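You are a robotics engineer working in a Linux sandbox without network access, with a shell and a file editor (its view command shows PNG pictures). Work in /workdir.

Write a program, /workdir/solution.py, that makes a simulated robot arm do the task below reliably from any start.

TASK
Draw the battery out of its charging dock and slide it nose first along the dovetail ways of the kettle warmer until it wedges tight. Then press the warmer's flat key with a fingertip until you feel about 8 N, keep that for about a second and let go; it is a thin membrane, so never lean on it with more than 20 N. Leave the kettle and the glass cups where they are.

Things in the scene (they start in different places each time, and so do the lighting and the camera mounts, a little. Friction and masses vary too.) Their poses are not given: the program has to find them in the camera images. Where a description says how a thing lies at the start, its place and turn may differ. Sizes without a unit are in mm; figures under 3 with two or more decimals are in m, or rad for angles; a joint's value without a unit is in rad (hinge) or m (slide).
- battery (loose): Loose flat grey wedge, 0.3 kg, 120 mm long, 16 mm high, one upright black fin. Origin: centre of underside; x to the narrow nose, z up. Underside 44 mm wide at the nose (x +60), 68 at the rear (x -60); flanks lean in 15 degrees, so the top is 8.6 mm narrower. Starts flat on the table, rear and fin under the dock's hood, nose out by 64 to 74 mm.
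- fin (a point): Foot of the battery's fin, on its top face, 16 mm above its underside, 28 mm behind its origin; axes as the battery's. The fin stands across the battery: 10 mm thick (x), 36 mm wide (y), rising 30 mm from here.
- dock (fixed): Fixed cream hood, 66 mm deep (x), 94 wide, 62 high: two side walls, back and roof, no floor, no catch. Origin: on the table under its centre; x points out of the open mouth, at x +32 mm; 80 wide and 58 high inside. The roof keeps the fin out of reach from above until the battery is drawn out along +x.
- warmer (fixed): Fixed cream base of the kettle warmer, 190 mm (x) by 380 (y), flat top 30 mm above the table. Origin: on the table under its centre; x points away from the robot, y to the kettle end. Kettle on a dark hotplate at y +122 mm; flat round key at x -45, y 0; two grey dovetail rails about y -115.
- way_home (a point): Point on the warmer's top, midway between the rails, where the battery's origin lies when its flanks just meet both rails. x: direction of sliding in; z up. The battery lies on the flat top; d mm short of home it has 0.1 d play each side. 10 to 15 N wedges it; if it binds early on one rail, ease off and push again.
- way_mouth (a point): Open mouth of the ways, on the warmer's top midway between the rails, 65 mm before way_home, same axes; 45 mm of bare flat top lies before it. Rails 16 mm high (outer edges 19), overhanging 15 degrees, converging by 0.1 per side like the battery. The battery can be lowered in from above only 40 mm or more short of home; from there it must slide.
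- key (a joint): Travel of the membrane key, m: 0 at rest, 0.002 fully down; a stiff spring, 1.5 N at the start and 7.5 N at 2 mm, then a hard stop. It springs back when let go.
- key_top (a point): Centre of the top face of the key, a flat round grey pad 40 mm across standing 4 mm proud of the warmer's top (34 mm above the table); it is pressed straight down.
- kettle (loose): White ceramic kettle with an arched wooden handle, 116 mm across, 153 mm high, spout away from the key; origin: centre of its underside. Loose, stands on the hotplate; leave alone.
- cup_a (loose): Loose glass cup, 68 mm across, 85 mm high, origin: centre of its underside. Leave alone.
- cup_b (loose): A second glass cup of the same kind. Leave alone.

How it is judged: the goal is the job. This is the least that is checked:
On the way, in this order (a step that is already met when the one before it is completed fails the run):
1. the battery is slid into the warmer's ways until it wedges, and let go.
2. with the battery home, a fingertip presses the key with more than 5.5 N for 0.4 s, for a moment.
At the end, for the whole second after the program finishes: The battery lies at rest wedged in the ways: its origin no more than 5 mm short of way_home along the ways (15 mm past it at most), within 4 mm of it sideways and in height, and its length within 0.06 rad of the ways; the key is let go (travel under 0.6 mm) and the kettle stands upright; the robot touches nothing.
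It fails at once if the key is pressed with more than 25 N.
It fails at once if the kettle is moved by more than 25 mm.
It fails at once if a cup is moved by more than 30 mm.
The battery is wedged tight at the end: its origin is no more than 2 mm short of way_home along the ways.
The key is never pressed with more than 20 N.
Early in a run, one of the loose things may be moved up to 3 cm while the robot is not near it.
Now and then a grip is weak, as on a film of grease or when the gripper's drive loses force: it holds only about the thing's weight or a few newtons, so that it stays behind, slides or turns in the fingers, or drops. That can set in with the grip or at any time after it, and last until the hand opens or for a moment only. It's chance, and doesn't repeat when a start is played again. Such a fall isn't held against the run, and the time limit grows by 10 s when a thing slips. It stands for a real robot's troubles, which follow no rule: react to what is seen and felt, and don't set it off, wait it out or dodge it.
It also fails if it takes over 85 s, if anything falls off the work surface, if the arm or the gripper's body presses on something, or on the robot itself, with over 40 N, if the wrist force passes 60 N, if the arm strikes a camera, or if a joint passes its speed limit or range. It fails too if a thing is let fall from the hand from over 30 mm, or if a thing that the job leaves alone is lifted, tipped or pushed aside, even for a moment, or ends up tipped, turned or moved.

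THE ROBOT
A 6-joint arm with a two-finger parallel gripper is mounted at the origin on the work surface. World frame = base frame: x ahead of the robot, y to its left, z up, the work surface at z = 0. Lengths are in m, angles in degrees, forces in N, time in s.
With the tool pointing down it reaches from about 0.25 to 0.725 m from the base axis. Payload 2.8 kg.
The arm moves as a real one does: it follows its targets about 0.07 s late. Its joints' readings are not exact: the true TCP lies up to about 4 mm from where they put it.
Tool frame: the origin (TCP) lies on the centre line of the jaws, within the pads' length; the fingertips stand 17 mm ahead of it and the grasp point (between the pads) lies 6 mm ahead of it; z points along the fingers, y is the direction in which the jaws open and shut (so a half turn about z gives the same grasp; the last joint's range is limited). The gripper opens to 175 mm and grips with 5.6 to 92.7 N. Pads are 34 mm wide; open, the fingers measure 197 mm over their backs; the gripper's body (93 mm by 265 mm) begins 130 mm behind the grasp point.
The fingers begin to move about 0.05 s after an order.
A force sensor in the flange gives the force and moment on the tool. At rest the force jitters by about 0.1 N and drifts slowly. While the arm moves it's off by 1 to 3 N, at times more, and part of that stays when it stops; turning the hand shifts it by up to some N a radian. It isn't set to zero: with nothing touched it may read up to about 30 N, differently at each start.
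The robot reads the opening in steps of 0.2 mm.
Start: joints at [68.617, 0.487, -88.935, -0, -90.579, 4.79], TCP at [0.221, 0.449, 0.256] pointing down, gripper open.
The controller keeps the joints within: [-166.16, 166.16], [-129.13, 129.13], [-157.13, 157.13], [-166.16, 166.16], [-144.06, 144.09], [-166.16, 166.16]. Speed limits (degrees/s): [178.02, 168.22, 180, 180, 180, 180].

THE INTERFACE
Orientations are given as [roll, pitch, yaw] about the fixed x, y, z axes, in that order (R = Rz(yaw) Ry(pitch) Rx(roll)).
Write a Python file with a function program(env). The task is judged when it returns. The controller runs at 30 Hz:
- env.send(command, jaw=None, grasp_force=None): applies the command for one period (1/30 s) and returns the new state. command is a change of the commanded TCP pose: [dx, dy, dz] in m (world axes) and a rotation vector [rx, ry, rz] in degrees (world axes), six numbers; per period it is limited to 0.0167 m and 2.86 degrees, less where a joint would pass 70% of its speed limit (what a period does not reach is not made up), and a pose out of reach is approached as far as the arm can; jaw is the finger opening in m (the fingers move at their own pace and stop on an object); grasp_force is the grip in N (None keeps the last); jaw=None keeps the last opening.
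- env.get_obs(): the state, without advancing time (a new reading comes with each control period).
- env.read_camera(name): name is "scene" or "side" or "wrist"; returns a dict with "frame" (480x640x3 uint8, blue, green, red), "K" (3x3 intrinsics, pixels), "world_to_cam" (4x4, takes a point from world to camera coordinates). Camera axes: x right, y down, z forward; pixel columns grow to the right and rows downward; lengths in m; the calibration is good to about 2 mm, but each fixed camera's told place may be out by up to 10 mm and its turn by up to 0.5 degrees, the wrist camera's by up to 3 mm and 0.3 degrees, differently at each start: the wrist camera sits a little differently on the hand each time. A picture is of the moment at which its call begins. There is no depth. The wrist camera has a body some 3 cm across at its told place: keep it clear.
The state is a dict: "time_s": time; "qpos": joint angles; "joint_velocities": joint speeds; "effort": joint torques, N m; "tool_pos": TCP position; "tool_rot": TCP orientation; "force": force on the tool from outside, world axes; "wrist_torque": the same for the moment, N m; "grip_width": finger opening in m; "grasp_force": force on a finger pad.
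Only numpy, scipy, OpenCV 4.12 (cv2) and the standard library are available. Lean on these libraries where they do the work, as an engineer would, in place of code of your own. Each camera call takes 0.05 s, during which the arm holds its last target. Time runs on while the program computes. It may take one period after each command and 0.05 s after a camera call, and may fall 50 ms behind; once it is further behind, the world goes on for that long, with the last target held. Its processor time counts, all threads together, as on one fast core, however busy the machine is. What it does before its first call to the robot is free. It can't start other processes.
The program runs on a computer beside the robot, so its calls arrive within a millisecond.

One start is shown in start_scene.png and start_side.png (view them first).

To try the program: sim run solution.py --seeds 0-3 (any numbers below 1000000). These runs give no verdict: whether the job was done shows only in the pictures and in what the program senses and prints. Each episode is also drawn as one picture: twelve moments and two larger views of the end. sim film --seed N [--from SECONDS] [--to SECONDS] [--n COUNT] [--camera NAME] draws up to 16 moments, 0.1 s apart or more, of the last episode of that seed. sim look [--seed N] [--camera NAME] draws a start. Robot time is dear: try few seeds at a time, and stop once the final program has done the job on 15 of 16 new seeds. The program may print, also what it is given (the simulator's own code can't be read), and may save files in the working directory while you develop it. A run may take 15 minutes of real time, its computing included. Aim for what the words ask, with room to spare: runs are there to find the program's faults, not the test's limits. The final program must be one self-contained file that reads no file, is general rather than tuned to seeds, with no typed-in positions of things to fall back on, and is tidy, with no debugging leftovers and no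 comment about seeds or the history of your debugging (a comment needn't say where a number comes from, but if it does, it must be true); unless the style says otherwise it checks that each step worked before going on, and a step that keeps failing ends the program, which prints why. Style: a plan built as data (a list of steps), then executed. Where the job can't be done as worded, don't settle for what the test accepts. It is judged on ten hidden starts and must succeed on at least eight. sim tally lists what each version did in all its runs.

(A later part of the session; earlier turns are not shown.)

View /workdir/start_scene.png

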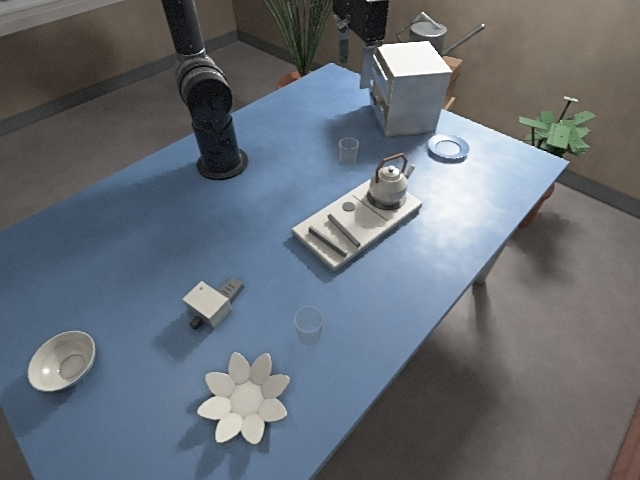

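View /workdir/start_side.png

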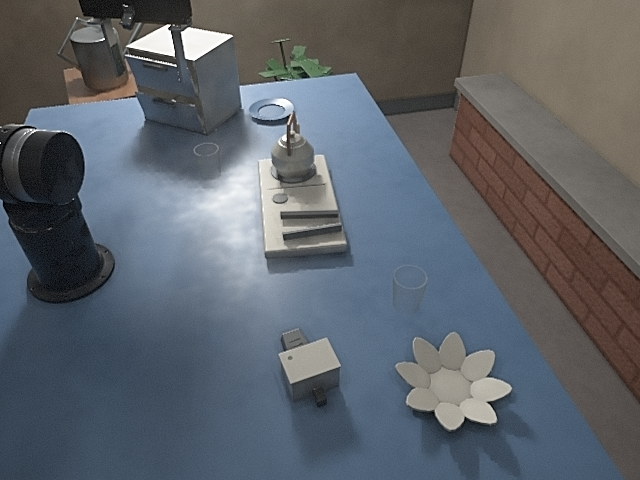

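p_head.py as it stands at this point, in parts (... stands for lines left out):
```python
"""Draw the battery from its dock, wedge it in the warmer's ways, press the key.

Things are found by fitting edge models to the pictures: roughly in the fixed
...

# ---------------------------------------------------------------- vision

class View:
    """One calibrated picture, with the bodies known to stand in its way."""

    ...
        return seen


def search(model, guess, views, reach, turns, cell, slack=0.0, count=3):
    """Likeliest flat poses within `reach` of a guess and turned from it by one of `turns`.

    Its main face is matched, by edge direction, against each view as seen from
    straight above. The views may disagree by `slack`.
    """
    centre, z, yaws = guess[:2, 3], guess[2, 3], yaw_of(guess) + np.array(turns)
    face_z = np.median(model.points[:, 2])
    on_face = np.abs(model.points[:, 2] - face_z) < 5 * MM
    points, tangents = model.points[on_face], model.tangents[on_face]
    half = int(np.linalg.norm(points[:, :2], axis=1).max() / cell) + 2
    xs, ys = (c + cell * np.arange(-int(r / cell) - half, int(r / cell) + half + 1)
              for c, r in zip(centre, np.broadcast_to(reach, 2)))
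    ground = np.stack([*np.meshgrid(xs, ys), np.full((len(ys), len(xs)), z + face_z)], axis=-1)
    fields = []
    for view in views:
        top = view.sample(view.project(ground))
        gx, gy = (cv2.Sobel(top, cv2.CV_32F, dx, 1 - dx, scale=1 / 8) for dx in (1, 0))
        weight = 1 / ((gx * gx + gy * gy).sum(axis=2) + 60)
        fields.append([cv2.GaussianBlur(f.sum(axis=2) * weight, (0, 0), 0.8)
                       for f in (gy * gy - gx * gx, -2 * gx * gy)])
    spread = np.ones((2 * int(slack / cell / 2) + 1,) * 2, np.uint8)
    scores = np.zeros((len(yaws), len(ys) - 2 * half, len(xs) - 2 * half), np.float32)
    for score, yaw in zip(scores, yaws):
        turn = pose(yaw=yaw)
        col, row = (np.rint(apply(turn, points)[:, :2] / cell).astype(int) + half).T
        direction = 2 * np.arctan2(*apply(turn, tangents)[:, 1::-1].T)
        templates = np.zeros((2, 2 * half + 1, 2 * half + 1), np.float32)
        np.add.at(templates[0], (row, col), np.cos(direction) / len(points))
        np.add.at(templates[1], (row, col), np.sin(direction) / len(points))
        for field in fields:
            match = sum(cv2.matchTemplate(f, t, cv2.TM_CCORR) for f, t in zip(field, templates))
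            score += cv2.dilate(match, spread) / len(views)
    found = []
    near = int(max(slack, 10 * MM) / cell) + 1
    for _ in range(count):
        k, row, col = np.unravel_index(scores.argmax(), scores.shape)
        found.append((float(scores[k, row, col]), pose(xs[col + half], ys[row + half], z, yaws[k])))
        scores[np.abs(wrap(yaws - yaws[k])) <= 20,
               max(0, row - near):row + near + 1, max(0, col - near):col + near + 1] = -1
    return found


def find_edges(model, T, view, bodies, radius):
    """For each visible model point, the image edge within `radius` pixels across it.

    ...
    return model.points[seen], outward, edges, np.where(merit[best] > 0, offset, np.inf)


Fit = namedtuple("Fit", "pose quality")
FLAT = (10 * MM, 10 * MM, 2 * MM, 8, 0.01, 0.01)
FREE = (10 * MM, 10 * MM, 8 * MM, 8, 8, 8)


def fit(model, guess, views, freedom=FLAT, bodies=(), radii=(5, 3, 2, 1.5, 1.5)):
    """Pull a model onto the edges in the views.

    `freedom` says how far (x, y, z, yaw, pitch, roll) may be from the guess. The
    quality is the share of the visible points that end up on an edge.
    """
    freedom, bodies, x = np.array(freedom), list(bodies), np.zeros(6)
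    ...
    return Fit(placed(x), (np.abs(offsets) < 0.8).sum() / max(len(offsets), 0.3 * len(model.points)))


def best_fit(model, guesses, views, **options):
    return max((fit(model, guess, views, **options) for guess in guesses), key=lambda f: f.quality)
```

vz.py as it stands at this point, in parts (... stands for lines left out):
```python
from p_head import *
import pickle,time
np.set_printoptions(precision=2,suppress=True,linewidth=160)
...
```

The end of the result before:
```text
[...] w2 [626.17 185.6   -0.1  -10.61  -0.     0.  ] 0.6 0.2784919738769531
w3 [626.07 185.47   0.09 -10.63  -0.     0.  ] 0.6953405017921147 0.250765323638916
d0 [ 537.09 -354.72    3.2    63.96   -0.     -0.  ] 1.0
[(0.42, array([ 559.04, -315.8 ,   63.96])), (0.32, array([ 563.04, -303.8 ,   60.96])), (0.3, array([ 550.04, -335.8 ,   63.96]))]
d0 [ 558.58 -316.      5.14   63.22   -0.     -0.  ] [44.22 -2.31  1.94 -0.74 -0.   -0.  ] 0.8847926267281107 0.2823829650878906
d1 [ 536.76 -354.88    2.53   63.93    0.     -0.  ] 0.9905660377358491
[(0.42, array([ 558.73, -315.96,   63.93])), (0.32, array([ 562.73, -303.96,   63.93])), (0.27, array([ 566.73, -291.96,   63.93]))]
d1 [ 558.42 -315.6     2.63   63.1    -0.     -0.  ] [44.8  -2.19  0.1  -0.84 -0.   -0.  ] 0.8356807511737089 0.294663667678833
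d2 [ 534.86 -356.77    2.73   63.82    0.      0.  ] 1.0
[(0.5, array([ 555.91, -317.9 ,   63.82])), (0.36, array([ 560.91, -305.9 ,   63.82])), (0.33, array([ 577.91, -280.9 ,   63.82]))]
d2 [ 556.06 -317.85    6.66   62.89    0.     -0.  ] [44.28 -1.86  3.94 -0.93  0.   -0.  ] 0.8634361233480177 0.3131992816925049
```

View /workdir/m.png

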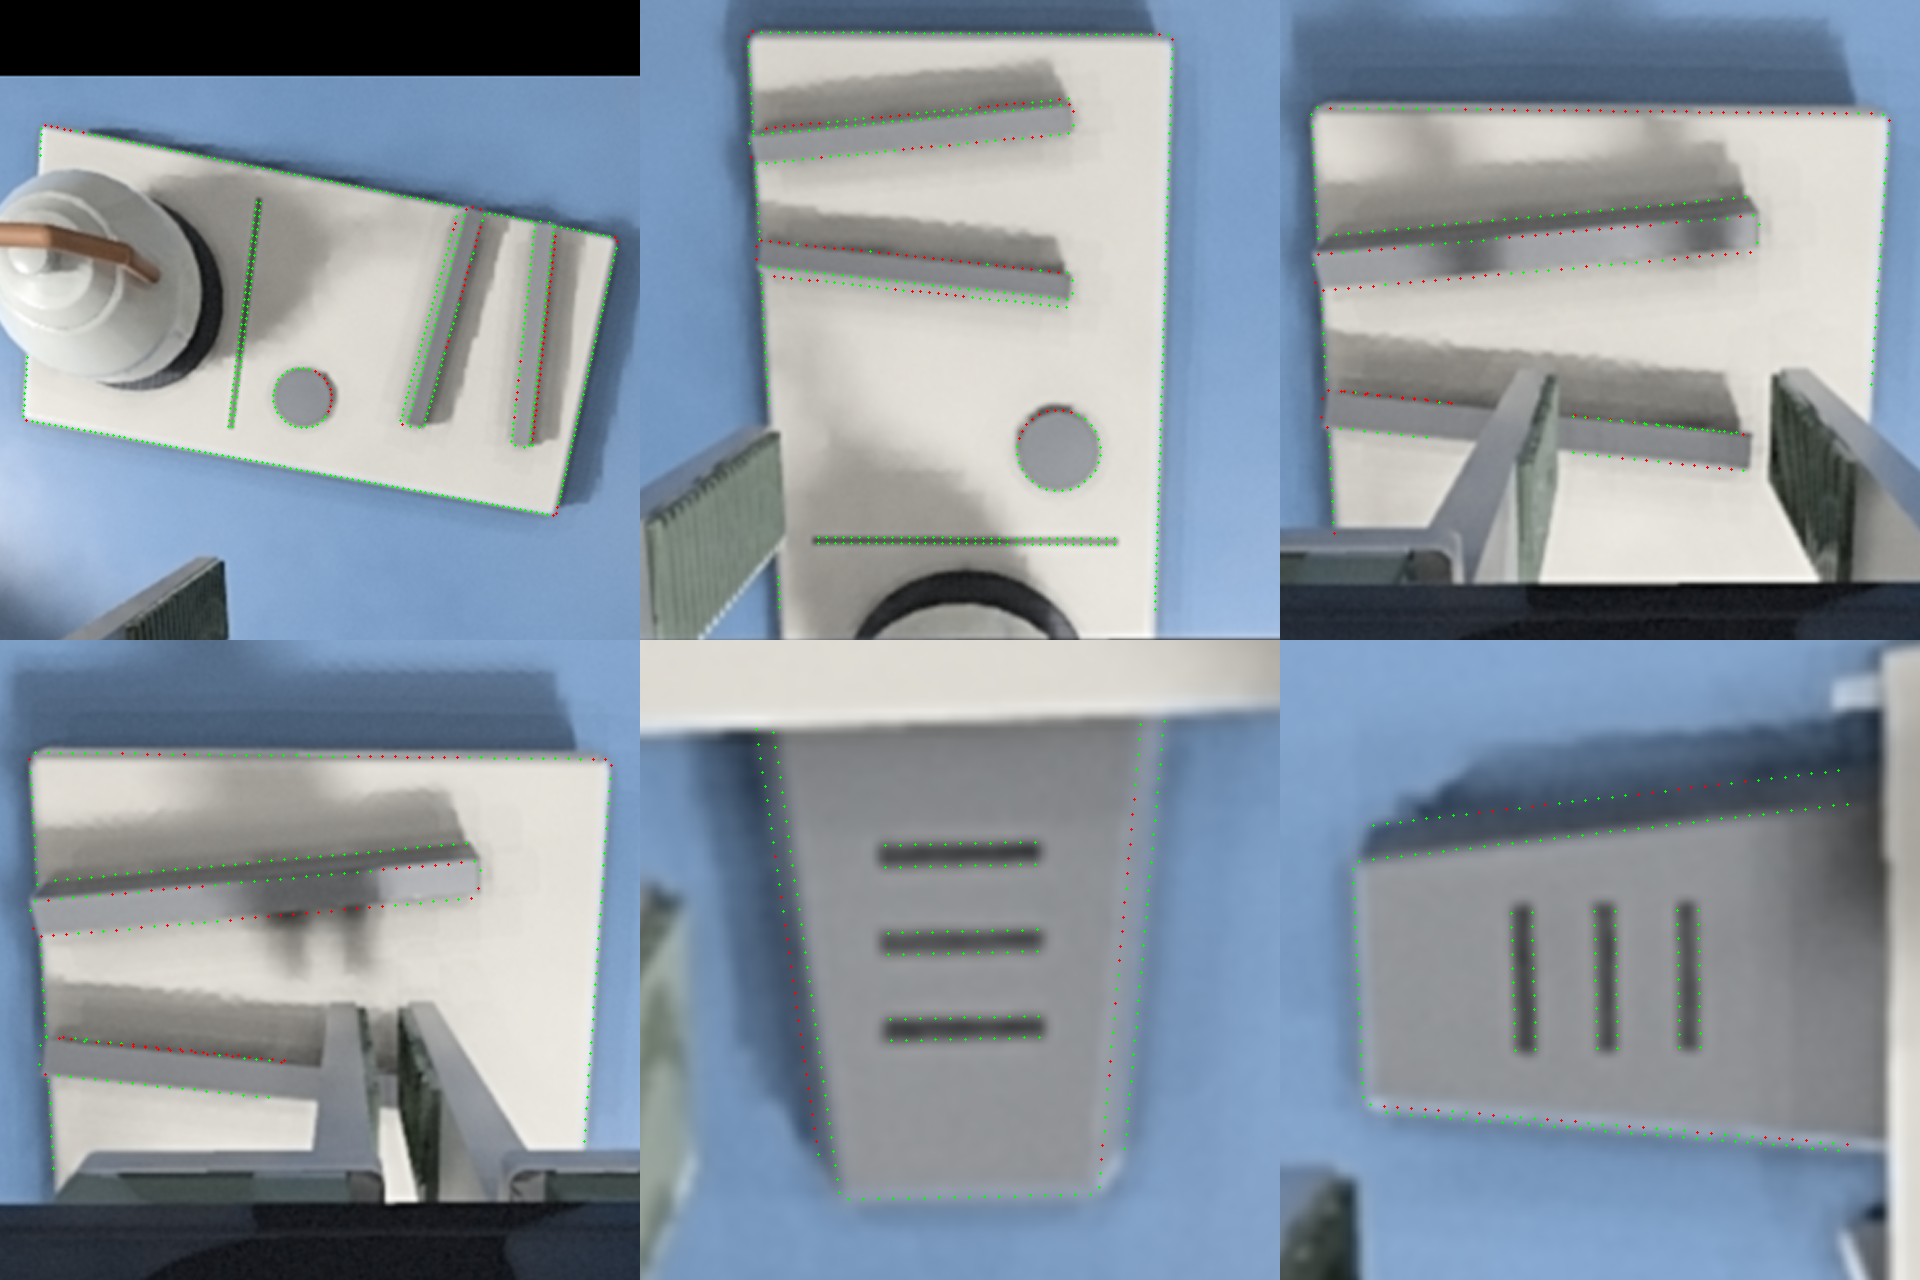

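```bash
cd /workdir; python3 - <<'E'
s=open('/workdir/p_head.py').read()
a=s.index("def search("); b=s.index("def find_edges(")
s=s[:a]+'''def search(model, guess, views, reach, turns, cell, slack=0.0, count=3):
    """Likeliest poses in the plane of a guess, within `reach` and turned by one of `turns`.

    The model's main face is matched, by edge direction, against each view as seen
    square on to that plane. The views may disagree by `slack`.
    """
    face_z = np.median(model.points[:, 2])
    on_face = np.abs(model.points[:, 2] - face_z) < 5 * MM
    points, tangents = model.points[on_face], model.tangents[on_face]
    half = int(np.linalg.norm(points[:, :2], axis=1).max() / cell) + 2
    xs, ys = (cell * np.arange(-int(r / cell) - half, int(r / cell) + half + 1)
              for r in np.broadcast_to(reach, 2))
    plane = apply(guess, np.stack(np.broadcast_arrays(xs, ys[:, None], face_z), axis=-1))
    fields = []
    for view in views:
        top = view.sample(view.project(plane))
        gx, gy = (cv2.Sobel(top, cv2.CV_32F, dx, 1 - dx, scale=1 / 8) for dx in (1, 0))
        weight = 1 / ((gx * gx + gy * gy).sum(axis=2) + 60)
        fields.append([cv2.GaussianBlur(f.sum(axis=2) * weight, (0, 0), 0.8)
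                       for f in (gy * gy - gx * gx, -2 * gx * gy)])

    turns = np.array(turns)
    spread = np.ones((2 * int(slack / cell / 2) + 1,) * 2, np.uint8)
    scores = np.zeros((len(turns), len(ys) - 2 * half, len(xs) - 2 * half), np.float32)
    for score, turn in zip(scores, turns):
        col, row = (np.rint(apply(pose(yaw=turn), points)[:, :2] / cell).astype(int) + half).T
        direction = 2 * (np.arctan2(tangents[:, 1], tangents[:, 0]) + np.radians(turn))
        templates = np.zeros((2, 2 * half + 1, 2 * half + 1), np.float32)
        np.add.at(templates[0], (row, col), np.cos(direction) / len(points))
        np.add.at(templates[1], (row, col), np.sin(direction) / len(points))
        for field in fields:
            match = sum(cv2.matchTemplate(f, t, cv2.TM_CCORR) for f, t in zip(field, templates))
            score += cv2.dilate(match, spread) / len(views)

    found, near = [], int(max(slack, 8 * MM) / cell) + 1
    for _ in range(count):
        k, row, col = np.unravel_index(scores.argmax(), scores.shape)
        found.append(Fit(guess @ pose(xs[col + half], ys[row + half], 0, turns[k]), scores[k, row, col]))
        scores[np.abs(wrap(turns - turns[k])) <= 20,
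               max(0, row - near):row + near + 1, max(0, col - near):col + near + 1] = -1
    return found


'''+s[b:]
s=s.replace('''Fit = namedtuple("Fit", "pose quality")
FLAT = (10 * MM, 10 * MM, 2 * MM, 8, 0.01, 0.01)
FREE = (10 * MM, 10 * MM, 8 * MM, 8, 8, 8)


''','')
s=s.replace('''class View:''','''Fit = namedtuple("Fit", "pose quality")

# How far a fit may stray from its guess in x, y, z, yaw, pitch and roll.
UPRIGHT = (10 * MM, 10 * MM, 2 * MM, 8, 0.01, 0.01)
FLAT = (10 * MM, 10 * MM, 0.3 * MM, 8, 0.01, 0.01)
FREE = (10 * MM, 10 * MM, 3 * MM, 8, 4, 4)


class View:''')
s=s.replace("freedom=FLAT, bodies=(), radii=(5, 3, 2, 1.5, 1.5)","freedom, bodies=(), radii=(4, 3, 2, 1.5)")
s=s.replace('''    `freedom` says how far (x, y, z, yaw, pitch, roll) may be from the guess. The
    quality is the share of the visible points that end up on an edge.''','''    The quality is the share of the visible points that end up on an edge.''')
a=s.index("def best_fit(")
s=s[:a]+'''def locate(model, guess, view, reach, turns, cell, freedom, bodies=(), count=2):
    """Search round a guess in one view, and keep the candidate that fits best."""
    candidates = search(model, guess, [view], reach, turns, cell, count=count)
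    return max((fit(model, c.pose, [view], freedom, bodies) for c in candidates), key=lambda f: f.quality)
'''
open('/workdir/p_head.py','w').write(s)
E
cat > p_tail.py <<'E'


# ---------------------------------------------------------------- the arm

RATE = 30
DOWN = pose(roll=180)
TIP = 17 * MM           # fingertips ahead of the TCP
FINGER = 11 * MM        # thickness of a fingertip


def pose_to_row(tool):
    """Position and (yaw, pitch, roll) from upright, the yaw wound as the last joint allows."""
    yaw, pitch, roll = Rotation.from_matrix((tool @ DOWN)[:3, :3]).as_euler("ZYX", degrees=True)
    bearing = np.degrees(np.arctan2(tool[1, 3], tool[0, 3]))
    return np.r_[tool[:3, 3], bearing + wrap(yaw - bearing), pitch, roll]


def row_to_pose(row):
    return pose(*row) @ DOWN


class Arm:
    """Smooth, force-guarded motion on top of the robot's 30 Hz increments."""

    def __init__(self, env):
        self.env = env
        self.state = env.get_obs()
        self.target = self.tool
        self.zero = np.array(self.state["force"])
        self.jaw = self.opening
        self.grip_force = 25.0
        self.holding = None     # least opening at which the thing in the jaws is still there

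    @property
    def tool(self):
        return pose(*self.state["tool_pos"], *self.state["tool_rot"][::-1])

    @property
    def opening(self):
        return self.state["grip_width"]

    @property
    def force(self):
        return self.state["force"] - self.zero

    def send(self, target):
        turn = Rotation.from_matrix(target[:3, :3] @ self.target[:3, :3].T).as_rotvec(degrees=True)
        self.state = self.env.send(np.r_[target[:3, 3] - self.target[:3, 3], turn],
                                   jaw=self.jaw, grasp_force=self.grip_force)
        self.target = target

    def nudge(self, shift):
        self.send(pose(*shift) @ self.target)

    def rest(self, seconds):
        """Hold still; returns the mean force."""
        forces = []
        for _ in range(round(seconds * RATE)):
            self.send(self.target)
            forces.append(self.force)
        return np.mean(forces, axis=0)

    def tare(self):
        self.rest(0.2)
        self.zero = self.zero + self.rest(0.2)

    def follow(self, path, speed=0.3, limit=25.0):
        """Run along path(s), s from 0 to 1, given as rows; stop on a knock or a lost grip."""
        rates = np.diff([path(s) for s in np.linspace(0, 1, 21)], axis=0) * 20
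        length, turn = (np.linalg.norm(part, axis=1).max() for part in (rates[:, :3], rates[:, 3:]))
        seconds = max(1.57 * length / speed, 1.57 * turn / 80, 2.2 * np.sqrt(length / 1.0), 0.2)
        before, trail = self.state["force"], [self.target]
        for s in 0.5 - 0.5 * np.cos(np.linspace(0, np.pi, int(seconds * RATE) + 2)[1:]):
            self.send(row_to_pose(path(s)))
            trail.append(self.target)
            if np.linalg.norm(self.state["force"] - before) > limit:
                for target in trail[-2:-7:-1]:
                    self.send(target)
                raise StepFailed("the hand ran into something")
            if self.holding and self.opening < self.holding:
                self.holding = None
                raise StepFailed("the battery slipped out of the fingers")

    def move(self, goal, **options):
        start, end = pose_to_row(self.target), pose_to_row(goal)
        self.follow(lambda s: start + s * (end - start), **options)

    def travel(self, goal, height):
        """Go to a pose, crossing the table with the TCP no lower than `height`."""
        if self.target[2, 3] < height - MM:
            self.move(raised(self.target, height - self.target[2, 3]))
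        self.move(raised(goal, max(0.0, height - goal[2, 3])))
        if goal[2, 3] < height - MM:
            self.move(goal)

    def settle(self):
        """Wait for the arm to reach its target, making up any motion the controller cut short."""
        for _ in range(3):
            self.rest(0.3)
            if np.linalg.norm(self.tool[:3, 3] - self.target[:3, 3]) < 5 * MM:
                return
            goal, self.target = self.target, self.tool
            self.move(goal)
        raise StepFailed("the arm cannot reach its target")

    def lower_until_touch(self, depth, speed, threshold):
        for _ in range(int(depth / speed * RATE)):
            self.nudge([0, 0, -speed / RATE])
            if self.force[2] > threshold:
                return True
        return False

    def set_jaw(self, opening):
        """Move the fingers and wait until they arrive or stop."""
        self.jaw, self.holding = opening, None
        self.rest(0.15)
        for _ in range(2 * RATE):
            last = self.opening
            self.rest(0.07)
            if abs(self.opening - last) < 0.3 * MM:
                break

    def look(self):
        self.settle()
        return View(self.env.read_camera("wrist"), hand_bodies(self.tool, self.opening))

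    def look_around(self):
        return [View(self.env.read_camera(name)) for name in ("scene", "side")]


# ---------------------------------------------------------------- the job's geometry

WORKSPACE, WORKSPACE_REACH = pose(x=0.5), (0.3, 0.55)
WARMER_HEIGHT = 30 * MM
HOME = pose(15 * MM, -115 * MM, WARMER_HEIGHT)      # way_home in the warmer's frame
KEY = pose(-45 * MM, 0, 34 * MM)
DOCK_MOUTH = 32 * MM
BEFORE_WARMER = 195 * MM    # short of home: the nose is 25 mm clear of the warmer's edge
SET_DOWN = 70 * MM          # short of home: well on the flat top, with 7 mm of play

# Tool poses in the battery's frame.
NOSE_GRASP = pose(38 * MM, 0, 6 * MM + TIP, 180) @ DOWN
FIN_GRASP = pose(-28 * MM, 0, 22 * MM + TIP, -90) @ DOWN
NOSE_OPENING, FIN_OPENING = 72 * MM, 28 * MM

OVER_KETTLE, OVER_CUPS = 0.25, 0.12     # TCP heights for crossing the table
CARRY_HEIGHT, HOVER = 12 * MM, 8 * MM
WEDGE_FORCE, KEY_FORCE = 13.0, 8.0
GOOD_FIT = 0.55

OUTLINE = np.array([(x, side * (28 - 0.1 * x), 0) for x in range(-60, 61, 20) for side in (-1, 0, 1)]) * MM


def viewpoint(T, yaw, height):
    """Tool pose that has the wrist camera about straight over the origin of T."""
    return level(T, height) @ pose(yaw=yaw) @ pose(x=-50 * MM) @ DOWN


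def box_distance(points, T, half_size):
    outside = np.abs(apply(inv(T), points)[..., :2]) - np.array(half_size) * MM
    return np.linalg.norm(outside.clip(0), axis=-1) + outside.max(axis=-1).clip(None, 0)


class Job:
    """What is known about the scene, and the steps that act on it."""

    def __init__(self, env):
        self.arm = Arm(env)
        self.warmer = self.dock = self.battery = None
        self.cups = []
        self.table_z = 0.0      # height at which the wrist camera sees the table
        self.grasp = None       # tool pose in the battery's frame while it is held by the fin
        self.key_pressed = False

    # ---- where the battery is

    def way(self, short=0.0, above=0.0):
        return self.warmer @ HOME @ pose(-short, 0, above)

    def battery_in_ways(self):
        """The battery's pose relative to way_home."""
        return inv(self.way()) @ self.battery

    def to_draw(self):
        """How much further the battery must slide for its rear to be clear of the hood."""
        x, y = (inv(self.dock) @ self.battery)[:2, 3]
        return DOCK_MOUTH + 60 * MM - x if abs(y) < 30 * MM and x > 0 else -np.inf

    def in_dock(self):
        return self.to_draw() > -4 * MM

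    def off_ways(self):
        T = self.battery_in_ways()
        x, y, z = T[:3, 3]
        return not (x > -95 * MM and abs(y) < 4 * MM - 0.1 * min(x, 0) and abs(z) < 6 * MM
                    and abs(yaw_of(T)) < 10 and tilt_of(T) < 5)

    def on_warmer(self):
        return box_distance(apply(self.battery, OUTLINE), self.warmer, (95, 190)).min() < 3 * MM

    def clearance(self, points):
        """Distance from points on the table to the nearest thing."""
        gaps = [box_distance(points, self.warmer, (95, 190)), box_distance(points, self.dock, (33, 47))]
        gaps += [np.linalg.norm(points[..., :2] - cup, axis=-1) - 50 * MM for cup in self.cups]
        return np.min(gaps, axis=0)

    # ---- looking

    def survey(self):
        views = self.arm.look_around()

        def scan(model, turns, cell, count):
            return search(model, WORKSPACE, views, WORKSPACE_REACH, turns, cell, 20 * MM, count)

        warmer = scan(WARMER, range(-88, 89, 4), 4 * MM, 1)[0]
        if warmer.quality < 0.35:
            raise StepFailed("the warmer is not to be seen")
        self.warmer = warmer.pose

        # The roof looks the same both ways round: the mouth is where the battery's nose shows.
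        docks = []
        for roof in scan(DOCK, range(0, 180, 6), 3 * MM, 3):
            for T in (roof.pose, roof.pose @ pose(yaw=180)):
                nose = search(BATTERY, T @ pose(x=50 * MM), views, 20 * MM, (-5, 0, 5), 2 * MM, 20 * MM, 1)
                docks.append(Fit(T, roof.quality + nose[0].quality))
        dock = max(docks, key=lambda f: f.quality)
        if dock.quality < 0.6:
            raise StepFailed("the dock is not to be seen")
        self.dock = dock.pose

        rims = [rim.pose[:3, 3] for rim in scan(CUP_RIM, [0], 3 * MM, 8) if rim.quality > 0.25]
        self.cups = [rim[:2] for rim in rims if self.clearance(rim) > 30 * MM]

    def measure_warmer(self):
        self.arm.travel(viewpoint(self.warmer @ pose(y=-50 * MM), -90, OVER_KETTLE), OVER_KETTLE)
        found = locate(WARMER, self.warmer, self.arm.look(), 35 * MM, range(-6, 7), 2.5 * MM, UPRIGHT)
        if found.quality < GOOD_FIT:
            raise StepFailed(f"the warmer's edges do not fit ({found.quality:.2f})")
        self.warmer = found.pose

    def measure_dock(self):
        arm = self.arm
        arm.jaw = NOSE_OPENING
        arm.move(viewpoint(self.dock @ pose(x=50 * MM), 180, OVER_CUPS + 20 * MM))
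        view = arm.look()
        dock = locate(DOCK, self.dock, view, 35 * MM, range(-12, 13, 3), 2 * MM, UPRIGHT)
        if dock.quality < GOOD_FIT:
            raise StepFailed(f"the dock's edges do not fit ({dock.quality:.2f})")
        self.dock, self.table_z = dock.pose, dock.pose[2, 3]
        battery = locate(BATTERY, self.dock @ pose(x=55 * MM), view, 35 * MM, range(-21, 22, 3), 1.2 * MM,
                         FLAT, DOCK.bodies(self.dock), count=3)
        if battery.quality < GOOD_FIT:
            raise StepFailed(f"no battery shows at the dock's mouth ({battery.quality:.2f})")
        self.battery = battery.pose

    def spot_battery(self, view):
        """Best fit of the battery near where it was last: on the table, on the warmer or leaning on it."""
        bodies = DOCK.bodies(self.dock) + WARMER.bodies(self.warmer)
        supports = [level(self.battery, self.table_z)]
        if box_distance(self.battery[:3, 3], self.warmer, (95, 190)) < 0.1:
            supports.append(level(self.battery, self.way()[2, 3]))
            supports += [self.way(110 * MM) @ pose(pitch=-slope) @ pose(x=-30 * MM) for slope in (15, 22, 29)]
        fits = [locate(BATTERY, T, view, 70 * MM, range(-60, 61, 4), 1.5 * MM,
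                       FREE if tilt_of(T) > 1 else FLAT, bodies) for T in supports]
        return max(fits, key=lambda f: f.quality)

    def find_battery(self):
        """Let go of the battery if it is held, and measure where it lies."""
        arm = self.arm
        self.let_go()
        for attempt in range(2):
            arm.travel(viewpoint(self.battery, -90, OVER_CUPS), OVER_CUPS)
            found = self.spot_battery(arm.look())
            if found.quality >= GOOD_FIT:
                self.battery = found.pose
                return
            if attempt == 0:
                self.battery = search(BATTERY, level(self.battery, 0), arm.look_around(), 0.25,
                                      range(0, 360, 8), 2.5 * MM, 20 * MM, 1)[0].pose
        raise StepFailed("the battery is not to be seen")

    def check_hold(self):
        """See how the battery hangs in the fingers."""
        view = self.arm.look()
        expected = self.arm.tool @ inv(self.grasp)
        found = fit(BATTERY, expected, [view], FREE)
        slip = inv(expected) @ found.pose
        if found.quality < GOOD_FIT or np.linalg.norm(slip[:3, 3]) > 6 * MM or tilt_of(slip) > 5:
            raise StepFailed("the battery has shifted in the fingers")
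        self.grasp = inv(level(slip, 0)) @ self.grasp

    def check_home(self):
        """Measure the battery against the rails, both in one picture."""
        self.arm.travel(viewpoint(self.way(), -90, OVER_CUPS + 20 * MM), OVER_CUPS)
        view = self.arm.look()
        warmer = fit(WARMER, self.warmer, [view], UPRIGHT, BATTERY.bodies(self.battery))
        if warmer.quality >= GOOD_FIT:
            self.warmer = warmer.pose
        found = locate(BATTERY, self.way(10 * MM), view, (30 * MM, 5 * MM), (-2, 0, 2), 1.2 * MM, FLAT,
                       WARMER.bodies(self.warmer))
        if found.quality < GOOD_FIT:
            raise StepFailed("the battery does not show between the rails")
        self.battery = found.pose
        short = -self.battery_in_ways()[0, 3]
        if short > 2 * MM or self.off_ways():
            raise StepFailed(f"the battery is {short / MM:.1f} mm short of home")
        print(f"battery seen {-short / MM:+.1f} mm from home")

    # ---- handling

    def reach_for(self, grasp, opening):
        """Bring the open fingers down round a part of the battery."""
        arm = self.arm
        goal = raised(self.battery, -self.table_z) @ grasp
        arm.jaw = opening
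        arm.travel(goal @ pose(z=-60 * MM), goal[2, 3] + 50 * MM)
        arm.settle()
        arm.move(goal, speed=0.08, limit=10)
        arm.rest(0.2)

    def close_on(self, narrowest, widest):
        self.arm.set_jaw(0.0)
        if not narrowest < self.arm.opening < widest:
            raise StepFailed(f"the fingers closed to {self.arm.opening / MM:.1f} mm")
        self.arm.holding = narrowest

    def let_go(self):
        """Open the fingers, first standing the battery down if it hangs in them."""
        arm = self.arm
        arm.holding = None
        if self.grasp is not None:
            self.battery = arm.target @ inv(self.grasp)
            if arm.opening > 6 * MM:
                if self.on_warmer() and self.battery_in_ways()[0, 3] < -90 * MM:
                    self.battery = level(self.way(BEFORE_WARMER), self.battery[2, 3])
                    arm.move(self.battery @ self.grasp, speed=0.15)
                arm.tare()
                arm.lower_until_touch(self.battery[2, 3] + 5 * MM, 0.025, 4.0)
            self.grasp = None
        if arm.jaw < arm.opening + MM:
            arm.set_jaw(arm.opening + 18 * MM)

    def carry_to(self, battery, **options):
        self.arm.move(battery @ self.grasp, **options)

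    def low_route(self, goal):
        """A curve for the tool that takes the battery round things at table level, or None."""
        start, end = pose_to_row(self.arm.target), pose_to_row(goal @ self.grasp)
        offsets = np.arange(-0.24, 0.25, 0.04)
        bends = np.array([(dx, dy, 0, share * (end[3] - start[3]), 0, 0)
                          for dx in offsets for dy in offsets for share in (-0.5, 0, 0.5)])

        def curve(s, bend):
            return start + s * (end - start) + 2 * s * (1 - s) * bend

        rows = curve(np.linspace(0, 1, 25)[:, None, None], bends)
        outline = apply(DOWN @ inv(self.grasp), OUTLINE) @ [1, 1j, 0]
        places = rows[..., 0] + 1j * rows[..., 1]
        swept = places[..., None] + np.exp(1j * np.radians(rows[..., 3:4])) * outline
        gaps = self.clearance(np.stack([swept.real, swept.imag, 0 * swept.real], axis=-1)).min(axis=2)
        cost = np.abs(np.diff(places, axis=0)).sum(axis=0) + 2 * (35 * MM - gaps).clip(0).sum(axis=0)
        cost[(gaps[1:].min(axis=0) < 2 * MM) | (np.abs(np.abs(places) - 0.49).max(axis=0) > 0.22)] = np.inf
        if np.isinf(cost.min()):
            return None
        return lambda s: curve(s, bends[cost.argmin()])

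    # ---- the work

    def draw(self):
        """Pinch the nose by its flanks and slide the battery out of the dock."""
        arm = self.arm
        self.reach_for(NOSE_GRASP, NOSE_OPENING)
        self.close_on(38 * MM, 60 * MM)
        pull = pose(*self.dock[:3, 0] * (self.to_draw() + 14 * MM))
        arm.move(pull @ arm.target, speed=0.08, limit=20)
        arm.rest(0.15)
        self.battery = pull @ self.battery
        arm.set_jaw(NOSE_OPENING)
        self.find_battery()
        if self.in_dock():
            raise StepFailed("the battery stayed behind in the dock")

    def pick(self):
        """Take the battery by its fin and lift it just clear."""
        self.reach_for(FIN_GRASP, FIN_OPENING)
        self.close_on(7 * MM, 14 * MM)
        height = WARMER_HEIGHT + HOVER if self.on_warmer() else CARRY_HEIGHT
        self.grasp = FIN_GRASP
        held = self.arm.target @ inv(self.grasp)
        if tilt_of(held) > 3:
            self.carry_to(raised(held, HOVER), speed=0.05)
        self.carry_to(level(held, height), speed=0.08)

    def carry(self):
        """Bring the battery before the ways, nose first and just above the warmer's top."""
        ready = level(self.way(BEFORE_WARMER), WARMER_HEIGHT + HOVER)
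        if not self.on_warmer():
            route = self.low_route(level(ready, CARRY_HEIGHT))
            if route:
                self.arm.follow(route, speed=0.25)
            else:
                self.carry_to(level(self.battery, 0.1))
                self.carry_to(level(ready, 0.1))
        self.carry_to(ready, speed=0.12)
        self.check_hold()

    def set_down(self):
        """Enter the mouth of the ways, stand the battery on the flat top and loosen the fingers."""
        arm = self.arm
        self.carry_to(level(self.way(SET_DOWN), WARMER_HEIGHT + HOVER), speed=0.12, limit=10)
        arm.tare()
        if not arm.lower_until_touch(HOVER + 8 * MM, 0.01, 4.0):
            raise StepFailed("the warmer's top was not felt under the battery")
        self.grasp, self.battery = None, self.way(SET_DOWN)
        arm.set_jaw(FIN_OPENING)

    def push(self, speed, distance, force):
        """Push along the ways, giving way sideways; True once `force` is felt."""
        arm = self.arm
        along, across = self.way()[:3, 0], self.way()[:3, 1]
        while distance > 0:
            resistance = -arm.force @ along
            if resistance > force:
                return True
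            step = speed / RATE * np.clip((force - resistance) / 8, 0.3, 1)
            sideways = arm.force @ across
            give = np.sign(sideways) * min(max(abs(sideways) - 1.5, 0) * 0.03 * MM, 0.2 * MM)
            arm.nudge(step * along + give * across)
            distance -= step
        return False

    def wedge(self):
        """Push on the fin with the rear finger, so that the battery centres itself between the rails."""
        arm = self.arm
        if arm.target[2, 3] > OVER_CUPS - 10 * MM:
            self.reach_for(FIN_GRASP, FIN_OPENING)
        along = self.way()[:3, 0]
        slack = FIN_OPENING / 2 - 5 * MM
        arm.tare()
        self.push(0.035, slack - self.battery_in_ways()[0, 3] - 7 * MM, 8.0)
        reached = -np.inf
        for _ in range(5):
            if not self.push(0.006, 40 * MM, WEDGE_FORCE):
                raise StepFailed("nothing resisted the push")
            arm.rest(0.15)
            gain, reached = arm.tool[:3, 3] @ along - reached, arm.tool[:3, 3] @ along
            arm.move(pose(*along * -3 * MM) @ arm.target)
            if gain < 0.4 * MM:
                break
            arm.tare()
        arm.move(pose(*along * (3 * MM - slack)) @ arm.target)
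        self.battery = self.way()
        self.check_home()

    def press_key(self):
        """Press with one fingertip; the other finger hangs beyond the warmer's edge."""
        arm = self.arm
        arm.jaw = 50 * MM
        over = level(self.warmer @ KEY, KEY[2, 3] + TIP) @ pose(-(arm.jaw + FINGER) / 2, yaw=-90) @ DOWN
        arm.travel(raised(over, 30 * MM), OVER_CUPS)
        arm.move(raised(over, 8 * MM), speed=0.05, limit=8)
        arm.tare()
        try:
            if not arm.lower_until_touch(15 * MM, 0.005, 1.5):
                raise StepFailed("the key was not felt")
            felt = []
            for _ in range(5 * RATE):
                error = KEY_FORCE - arm.force[2]
                arm.nudge([0, 0, -np.clip(error * 0.025 * MM, -0.5 * MM, 0.12 * MM)])
                felt = felt + [arm.force[2]] if -2.5 < error < 1.0 else []
                if len(felt) >= RATE:
                    print(f"key held at {np.mean(felt):.1f} N for {len(felt) / RATE:.1f} s")
                    return
            raise StepFailed("the force on the key did not steady")
        finally:
            arm.move(raised(over, 30 * MM), speed=0.1)


# ---------------------------------------------------------------- the plan

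Step = namedtuple("Step", "name action needed recover tries", defaults=(None, None, 3))

PLAN = [
    Step("survey the table", Job.survey),
    Step("measure the warmer", Job.measure_warmer),
    Step("measure the dock", Job.measure_dock),
    Step("draw the battery out", Job.draw, Job.in_dock, Job.find_battery, 4),
    Step("pick it up by the fin", Job.pick, Job.off_ways, Job.find_battery, 4),
    Step("carry it to the ways", Job.carry, Job.off_ways, Job.find_battery, 4),
    Step("set it down", Job.set_down, Job.off_ways, Job.find_battery, 4),
    Step("wedge it", Job.wedge, None, Job.find_battery),
    Step("press the key", Job.press_key),
    Step("check the battery", Job.check_home, None, None, 2),
]


def program(env):
    job = Job(env)
    failures = [0] * len(PLAN)
    index = 0
    while index < len(PLAN):
        step = PLAN[index]
        try:
            if step.needed is None or step.needed(job):
                print(f"{job.arm.state['time_s']:5.1f} s  {step.name}")
                step.action(job)
            index += 1
        except StepFailed as problem:
            failures[index] += 1
            print(f"{step.name} failed: {problem}")
            if failures[index] >= step.tries:
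                print("giving up")
                return
            if step.recover:
                step.recover(job)
                index = 3
    print("done")
E
cat > dev_tail.py <<'E'


import pickle, os, time as _t
np.set_printoptions(precision=2,suppress=True,linewidth=160)
def _show(T): return np.r_[T[:3,3]*1e3,Rotation.from_matrix(T[:3,:3]).as_euler("xyz",degrees=True)[::-1]]
_prog=program; _fit=fit; LOG=dict(steps=[],shots=[],fits=[])
_names={id(WARMER):"WARMER",id(DOCK):"DOCK",id(BATTERY):"BATTERY"}
def fit(model,guess,views,freedom,bodies=(),**k):
    f=_fit(model,guess,views,freedom,bodies,**k)
    LOG["fits"].append((_names[id(model)],len(LOG["shots"])-1,guess,f.pose,f.quality,list(bodies)))
    return f
HOOK=None
class _Env:
    def __init__(s,e): s.e=e; s.cmd=np.zeros(3); s.job=None
    def get_obs(s): return s.e.get_obs()
    def send(s,c,jaw=None,grasp_force=None):
        if HOOK: c,jaw,grasp_force=HOOK(s,c,jaw,grasp_force)
        o=s.e.send(c,jaw=jaw,grasp_force=grasp_force); s.cmd=s.cmd+c[:3]
        LOG["steps"].append(np.r_[o["time_s"],s.cmd,o["tool_pos"],o["force"],o["grip_width"],o["grasp_force"],s.job.arm.zero,o["qpos"]]); return o
    def read_camera(s,n):
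        c=s.e.read_camera(n); c=dict(c); c["name"]=n
        if n=="wrist": c["obs"]=s.e.get_obs()
        LOG["shots"].append(c); return c
_init=Job.__init__
def _i(self,env): _init(self,env); env.job=self
Job.__init__=_i
def program(env):
    e=_Env(env); tag=int(abs(env.get_obs()["force"]).sum()*1000)
    try: _prog(e)
    finally:
        j=e.job
        print("log",tag,"W",_show(j.warmer)[:4],"D",_show(j.dock)[:4],"cups",np.array(j.cups).tolist() and (np.array(j.cups)*1e3).round().tolist())
        best={}
        for n,i,g,T,q,b in LOG["fits"]:
            if q>best.get((i,n),(0,))[0]: best[i,n]=(q,_show(T))
        for k,v in best.items(): print("  ",k,round(v[0],2),v[1])
        pickle.dump(LOG,open(f"/workdir/data/log_{tag}.pkl","wb"))
E
cat > mk.sh <<'E'
cat p_head.py p_tail.py > solution.py; cat solution.py dev_tail.py > dev.py
E
sh mk.sh; sed -i 's/from p_head import/from solution import/' vz.py; sim run dev.py --seeds 0
```

```text
seed 0: ran (44.31 s, 0.54 s of it while the program computed)
  peaks (forces smoothed over 0.04 s; joint_speed as a share of its limit): {'wrist_N': 16.92, 'joint_speed': 0.46}
  printed:
      0.0 s  survey the table
      0.0 s  measure the warmer
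      3.9 s  measure the dock
      6.8 s  draw the battery out
     14.3 s  pick it up by the fin
     17.2 s  carry it to the ways
     23.1 s  set it down
     26.5 s  wedge it
    battery seen -0.5 mm from home
     35.1 s  press the key
    key held at 7.7 N for 1.0 s
     41.4 s  check the battery
    battery seen -0.5 mm from home
    done
    log 56375 W [626.02 184.23   0.76 -10.32] D [ 537.29 -354.88    2.74   63.96] cups [[317.0, 312.0], [575.0, 522.0], [707.0, -261.0], [317.0, 288.0], [599.0, 522.0]]
       (2, 'WARMER') 0.82 [626.67 184.84   0.55 -10.39  -0.     0.  ]
       (3, 'DOCK') 1.0 [ 537.29 -354.88    2.74   63.96    0.     -0.  ]
       (3, 'BATTERY') 0.83 [ 558.81 -315.76    2.77   62.94   -0.     -0.  ]
       (4, 'BATTERY') 0.91 [ 582.81 -261.89    2.71   63.15   -0.      0.  ]
       (5, 'BATTERY') 0.95 [428.7  105.88  43.22  -9.76   2.96   0.84]
       (6, 'WARMER') 0.91 [626.1  184.12   0.74 -10.35  -0.     0.  ]
       (6, 'BATTERY') 0.95 [619.65  68.03  33.12 -10.39  -0.     0.  ]
       (7, 'WARMER') 0.89 [626.02 184.23   0.76 -10.32  -0.     0.  ]
       (7, 'BATTERY') 0.97 [619.63  68.03  33.03 -10.39  -0.     0.  ]
seed 0 drawn, picture: /workdir/pics/film_3_0.png
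1 run
```

View /workdir/pics/film_3_0.png

```bash
cd /workdir; python3 -c "import matplotlib" ; cat > pl.py <<'E'
from vz import *
import sys
L=pickle.load(open(f"data/log_{sys.argv[1]}.pkl","rb"));S=np.array(L["steps"])
t0,t1=(float(sys.argv[2]),float(sys.argv[3])) if len(sys.argv)>2 else (0,99)
best={}
for n,i,g,T,q,b in L["fits"]:
    if q>best.get((i,n),(0,))[0]: best[i,n]=(q,T,b)
ims=[overlay(mk(L["shots"][i]),globals()[n],T,b,size=480) for (i,n),(q,T,b) in best.items()]
S=S[(S[:,0]>=t0)&(S[:,0]<=t1)]
def plot(Y,lo,hi,st):
    im=np.full((330,1920,3),255,'u1');X=(S[:,0]-S[0,0])/(S[-1,0]-S[0,0])*1900+10;f=lambda y:320-(y-lo)/(hi-lo)*310
    for v in np.arange(lo,hi+1e-6,st): cv2.line(im,(0,int(f(v))),(1920,int(f(v))),(220,)*3);cv2.putText(im,f"{v:g}",(0,int(f(v))),0,.4,(0,0,0))
    for t in range(int(S[0,0])+1,int(S[-1,0])+1): x=int(np.interp(t,S[:,0],X));cv2.line(im,(x,0),(x,330),(220,)*3);cv2.putText(im,str(t),(x,12),0,.4,(0,0,0))
    for y,c in zip(Y.T,((0,0,255),(0,160,0),(255,0,0),(0,0,0))): cv2.polylines(im,[np.c_[X,f(y)].astype('i4')],False,c,1,cv2.LINE_AA)
    return im
grid(ims,4);top=cv2.imread("m.png")
A=np.array(L["steps"]);off=A[0,4:7]-A[0,1:4]
out=[plot(S[:,7:10]-S[:,12:15],-20,20,4),plot(np.c_[(S[:,4:7]-S[:,1:4]-off)*1e3,S[:,10]*100],-6,6,1)]
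cv2.imwrite("m.png",np.vstack(([top] if len(sys.argv)<5 else [])+out))
E
python3 pl.py 56375 8 44
```

View /workdir/m.png

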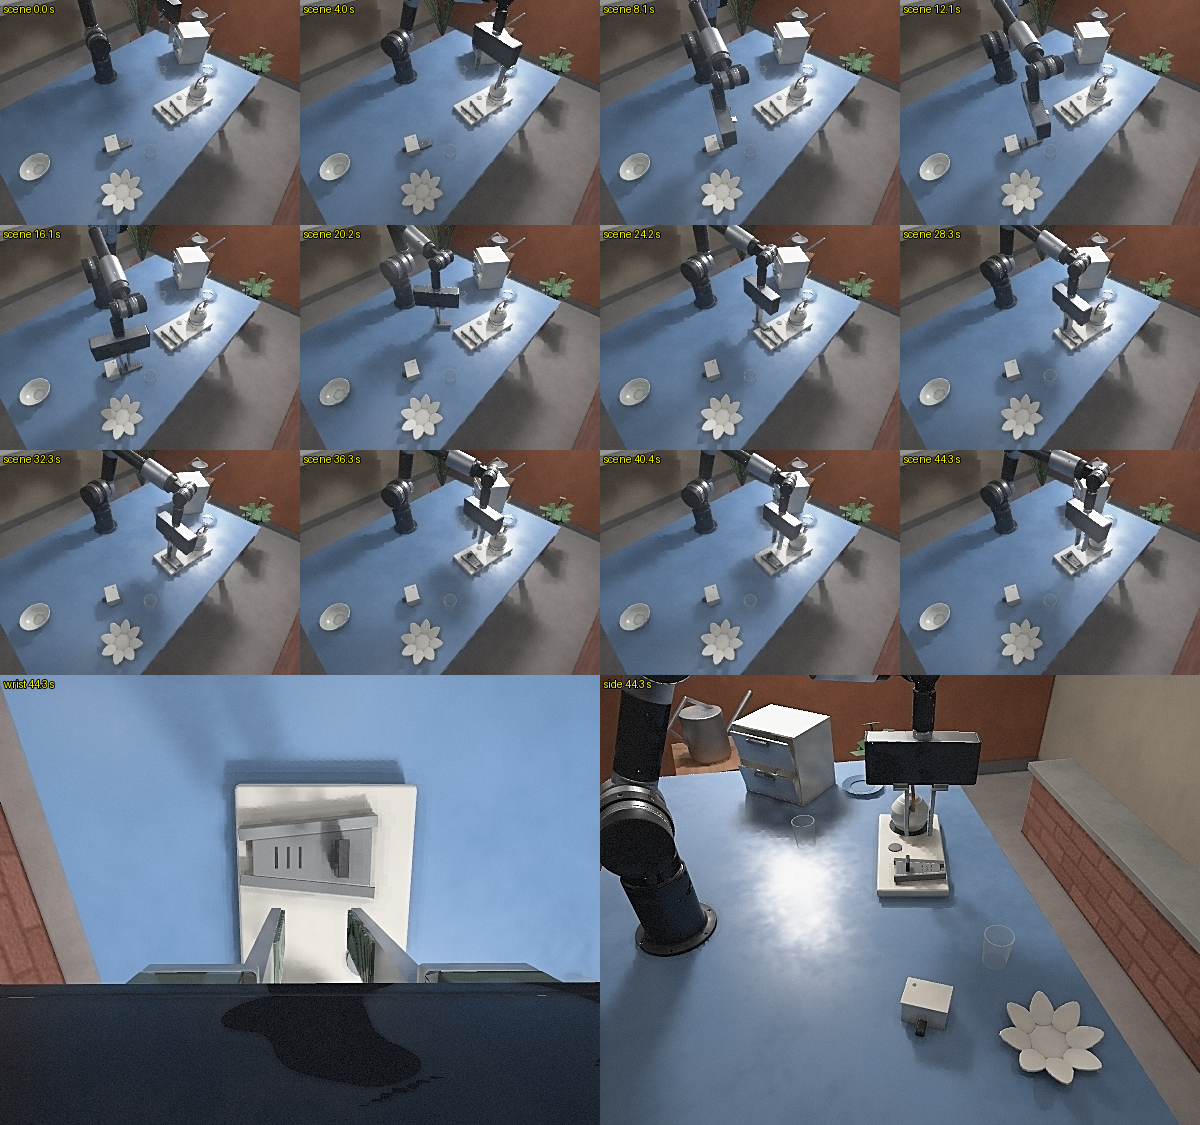

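```text
Traceback (most recent call last):
  File "<string>", line 1, in <module>
    import matplotlib
ModuleNotFoundError: No module named 'matplotlib'
```

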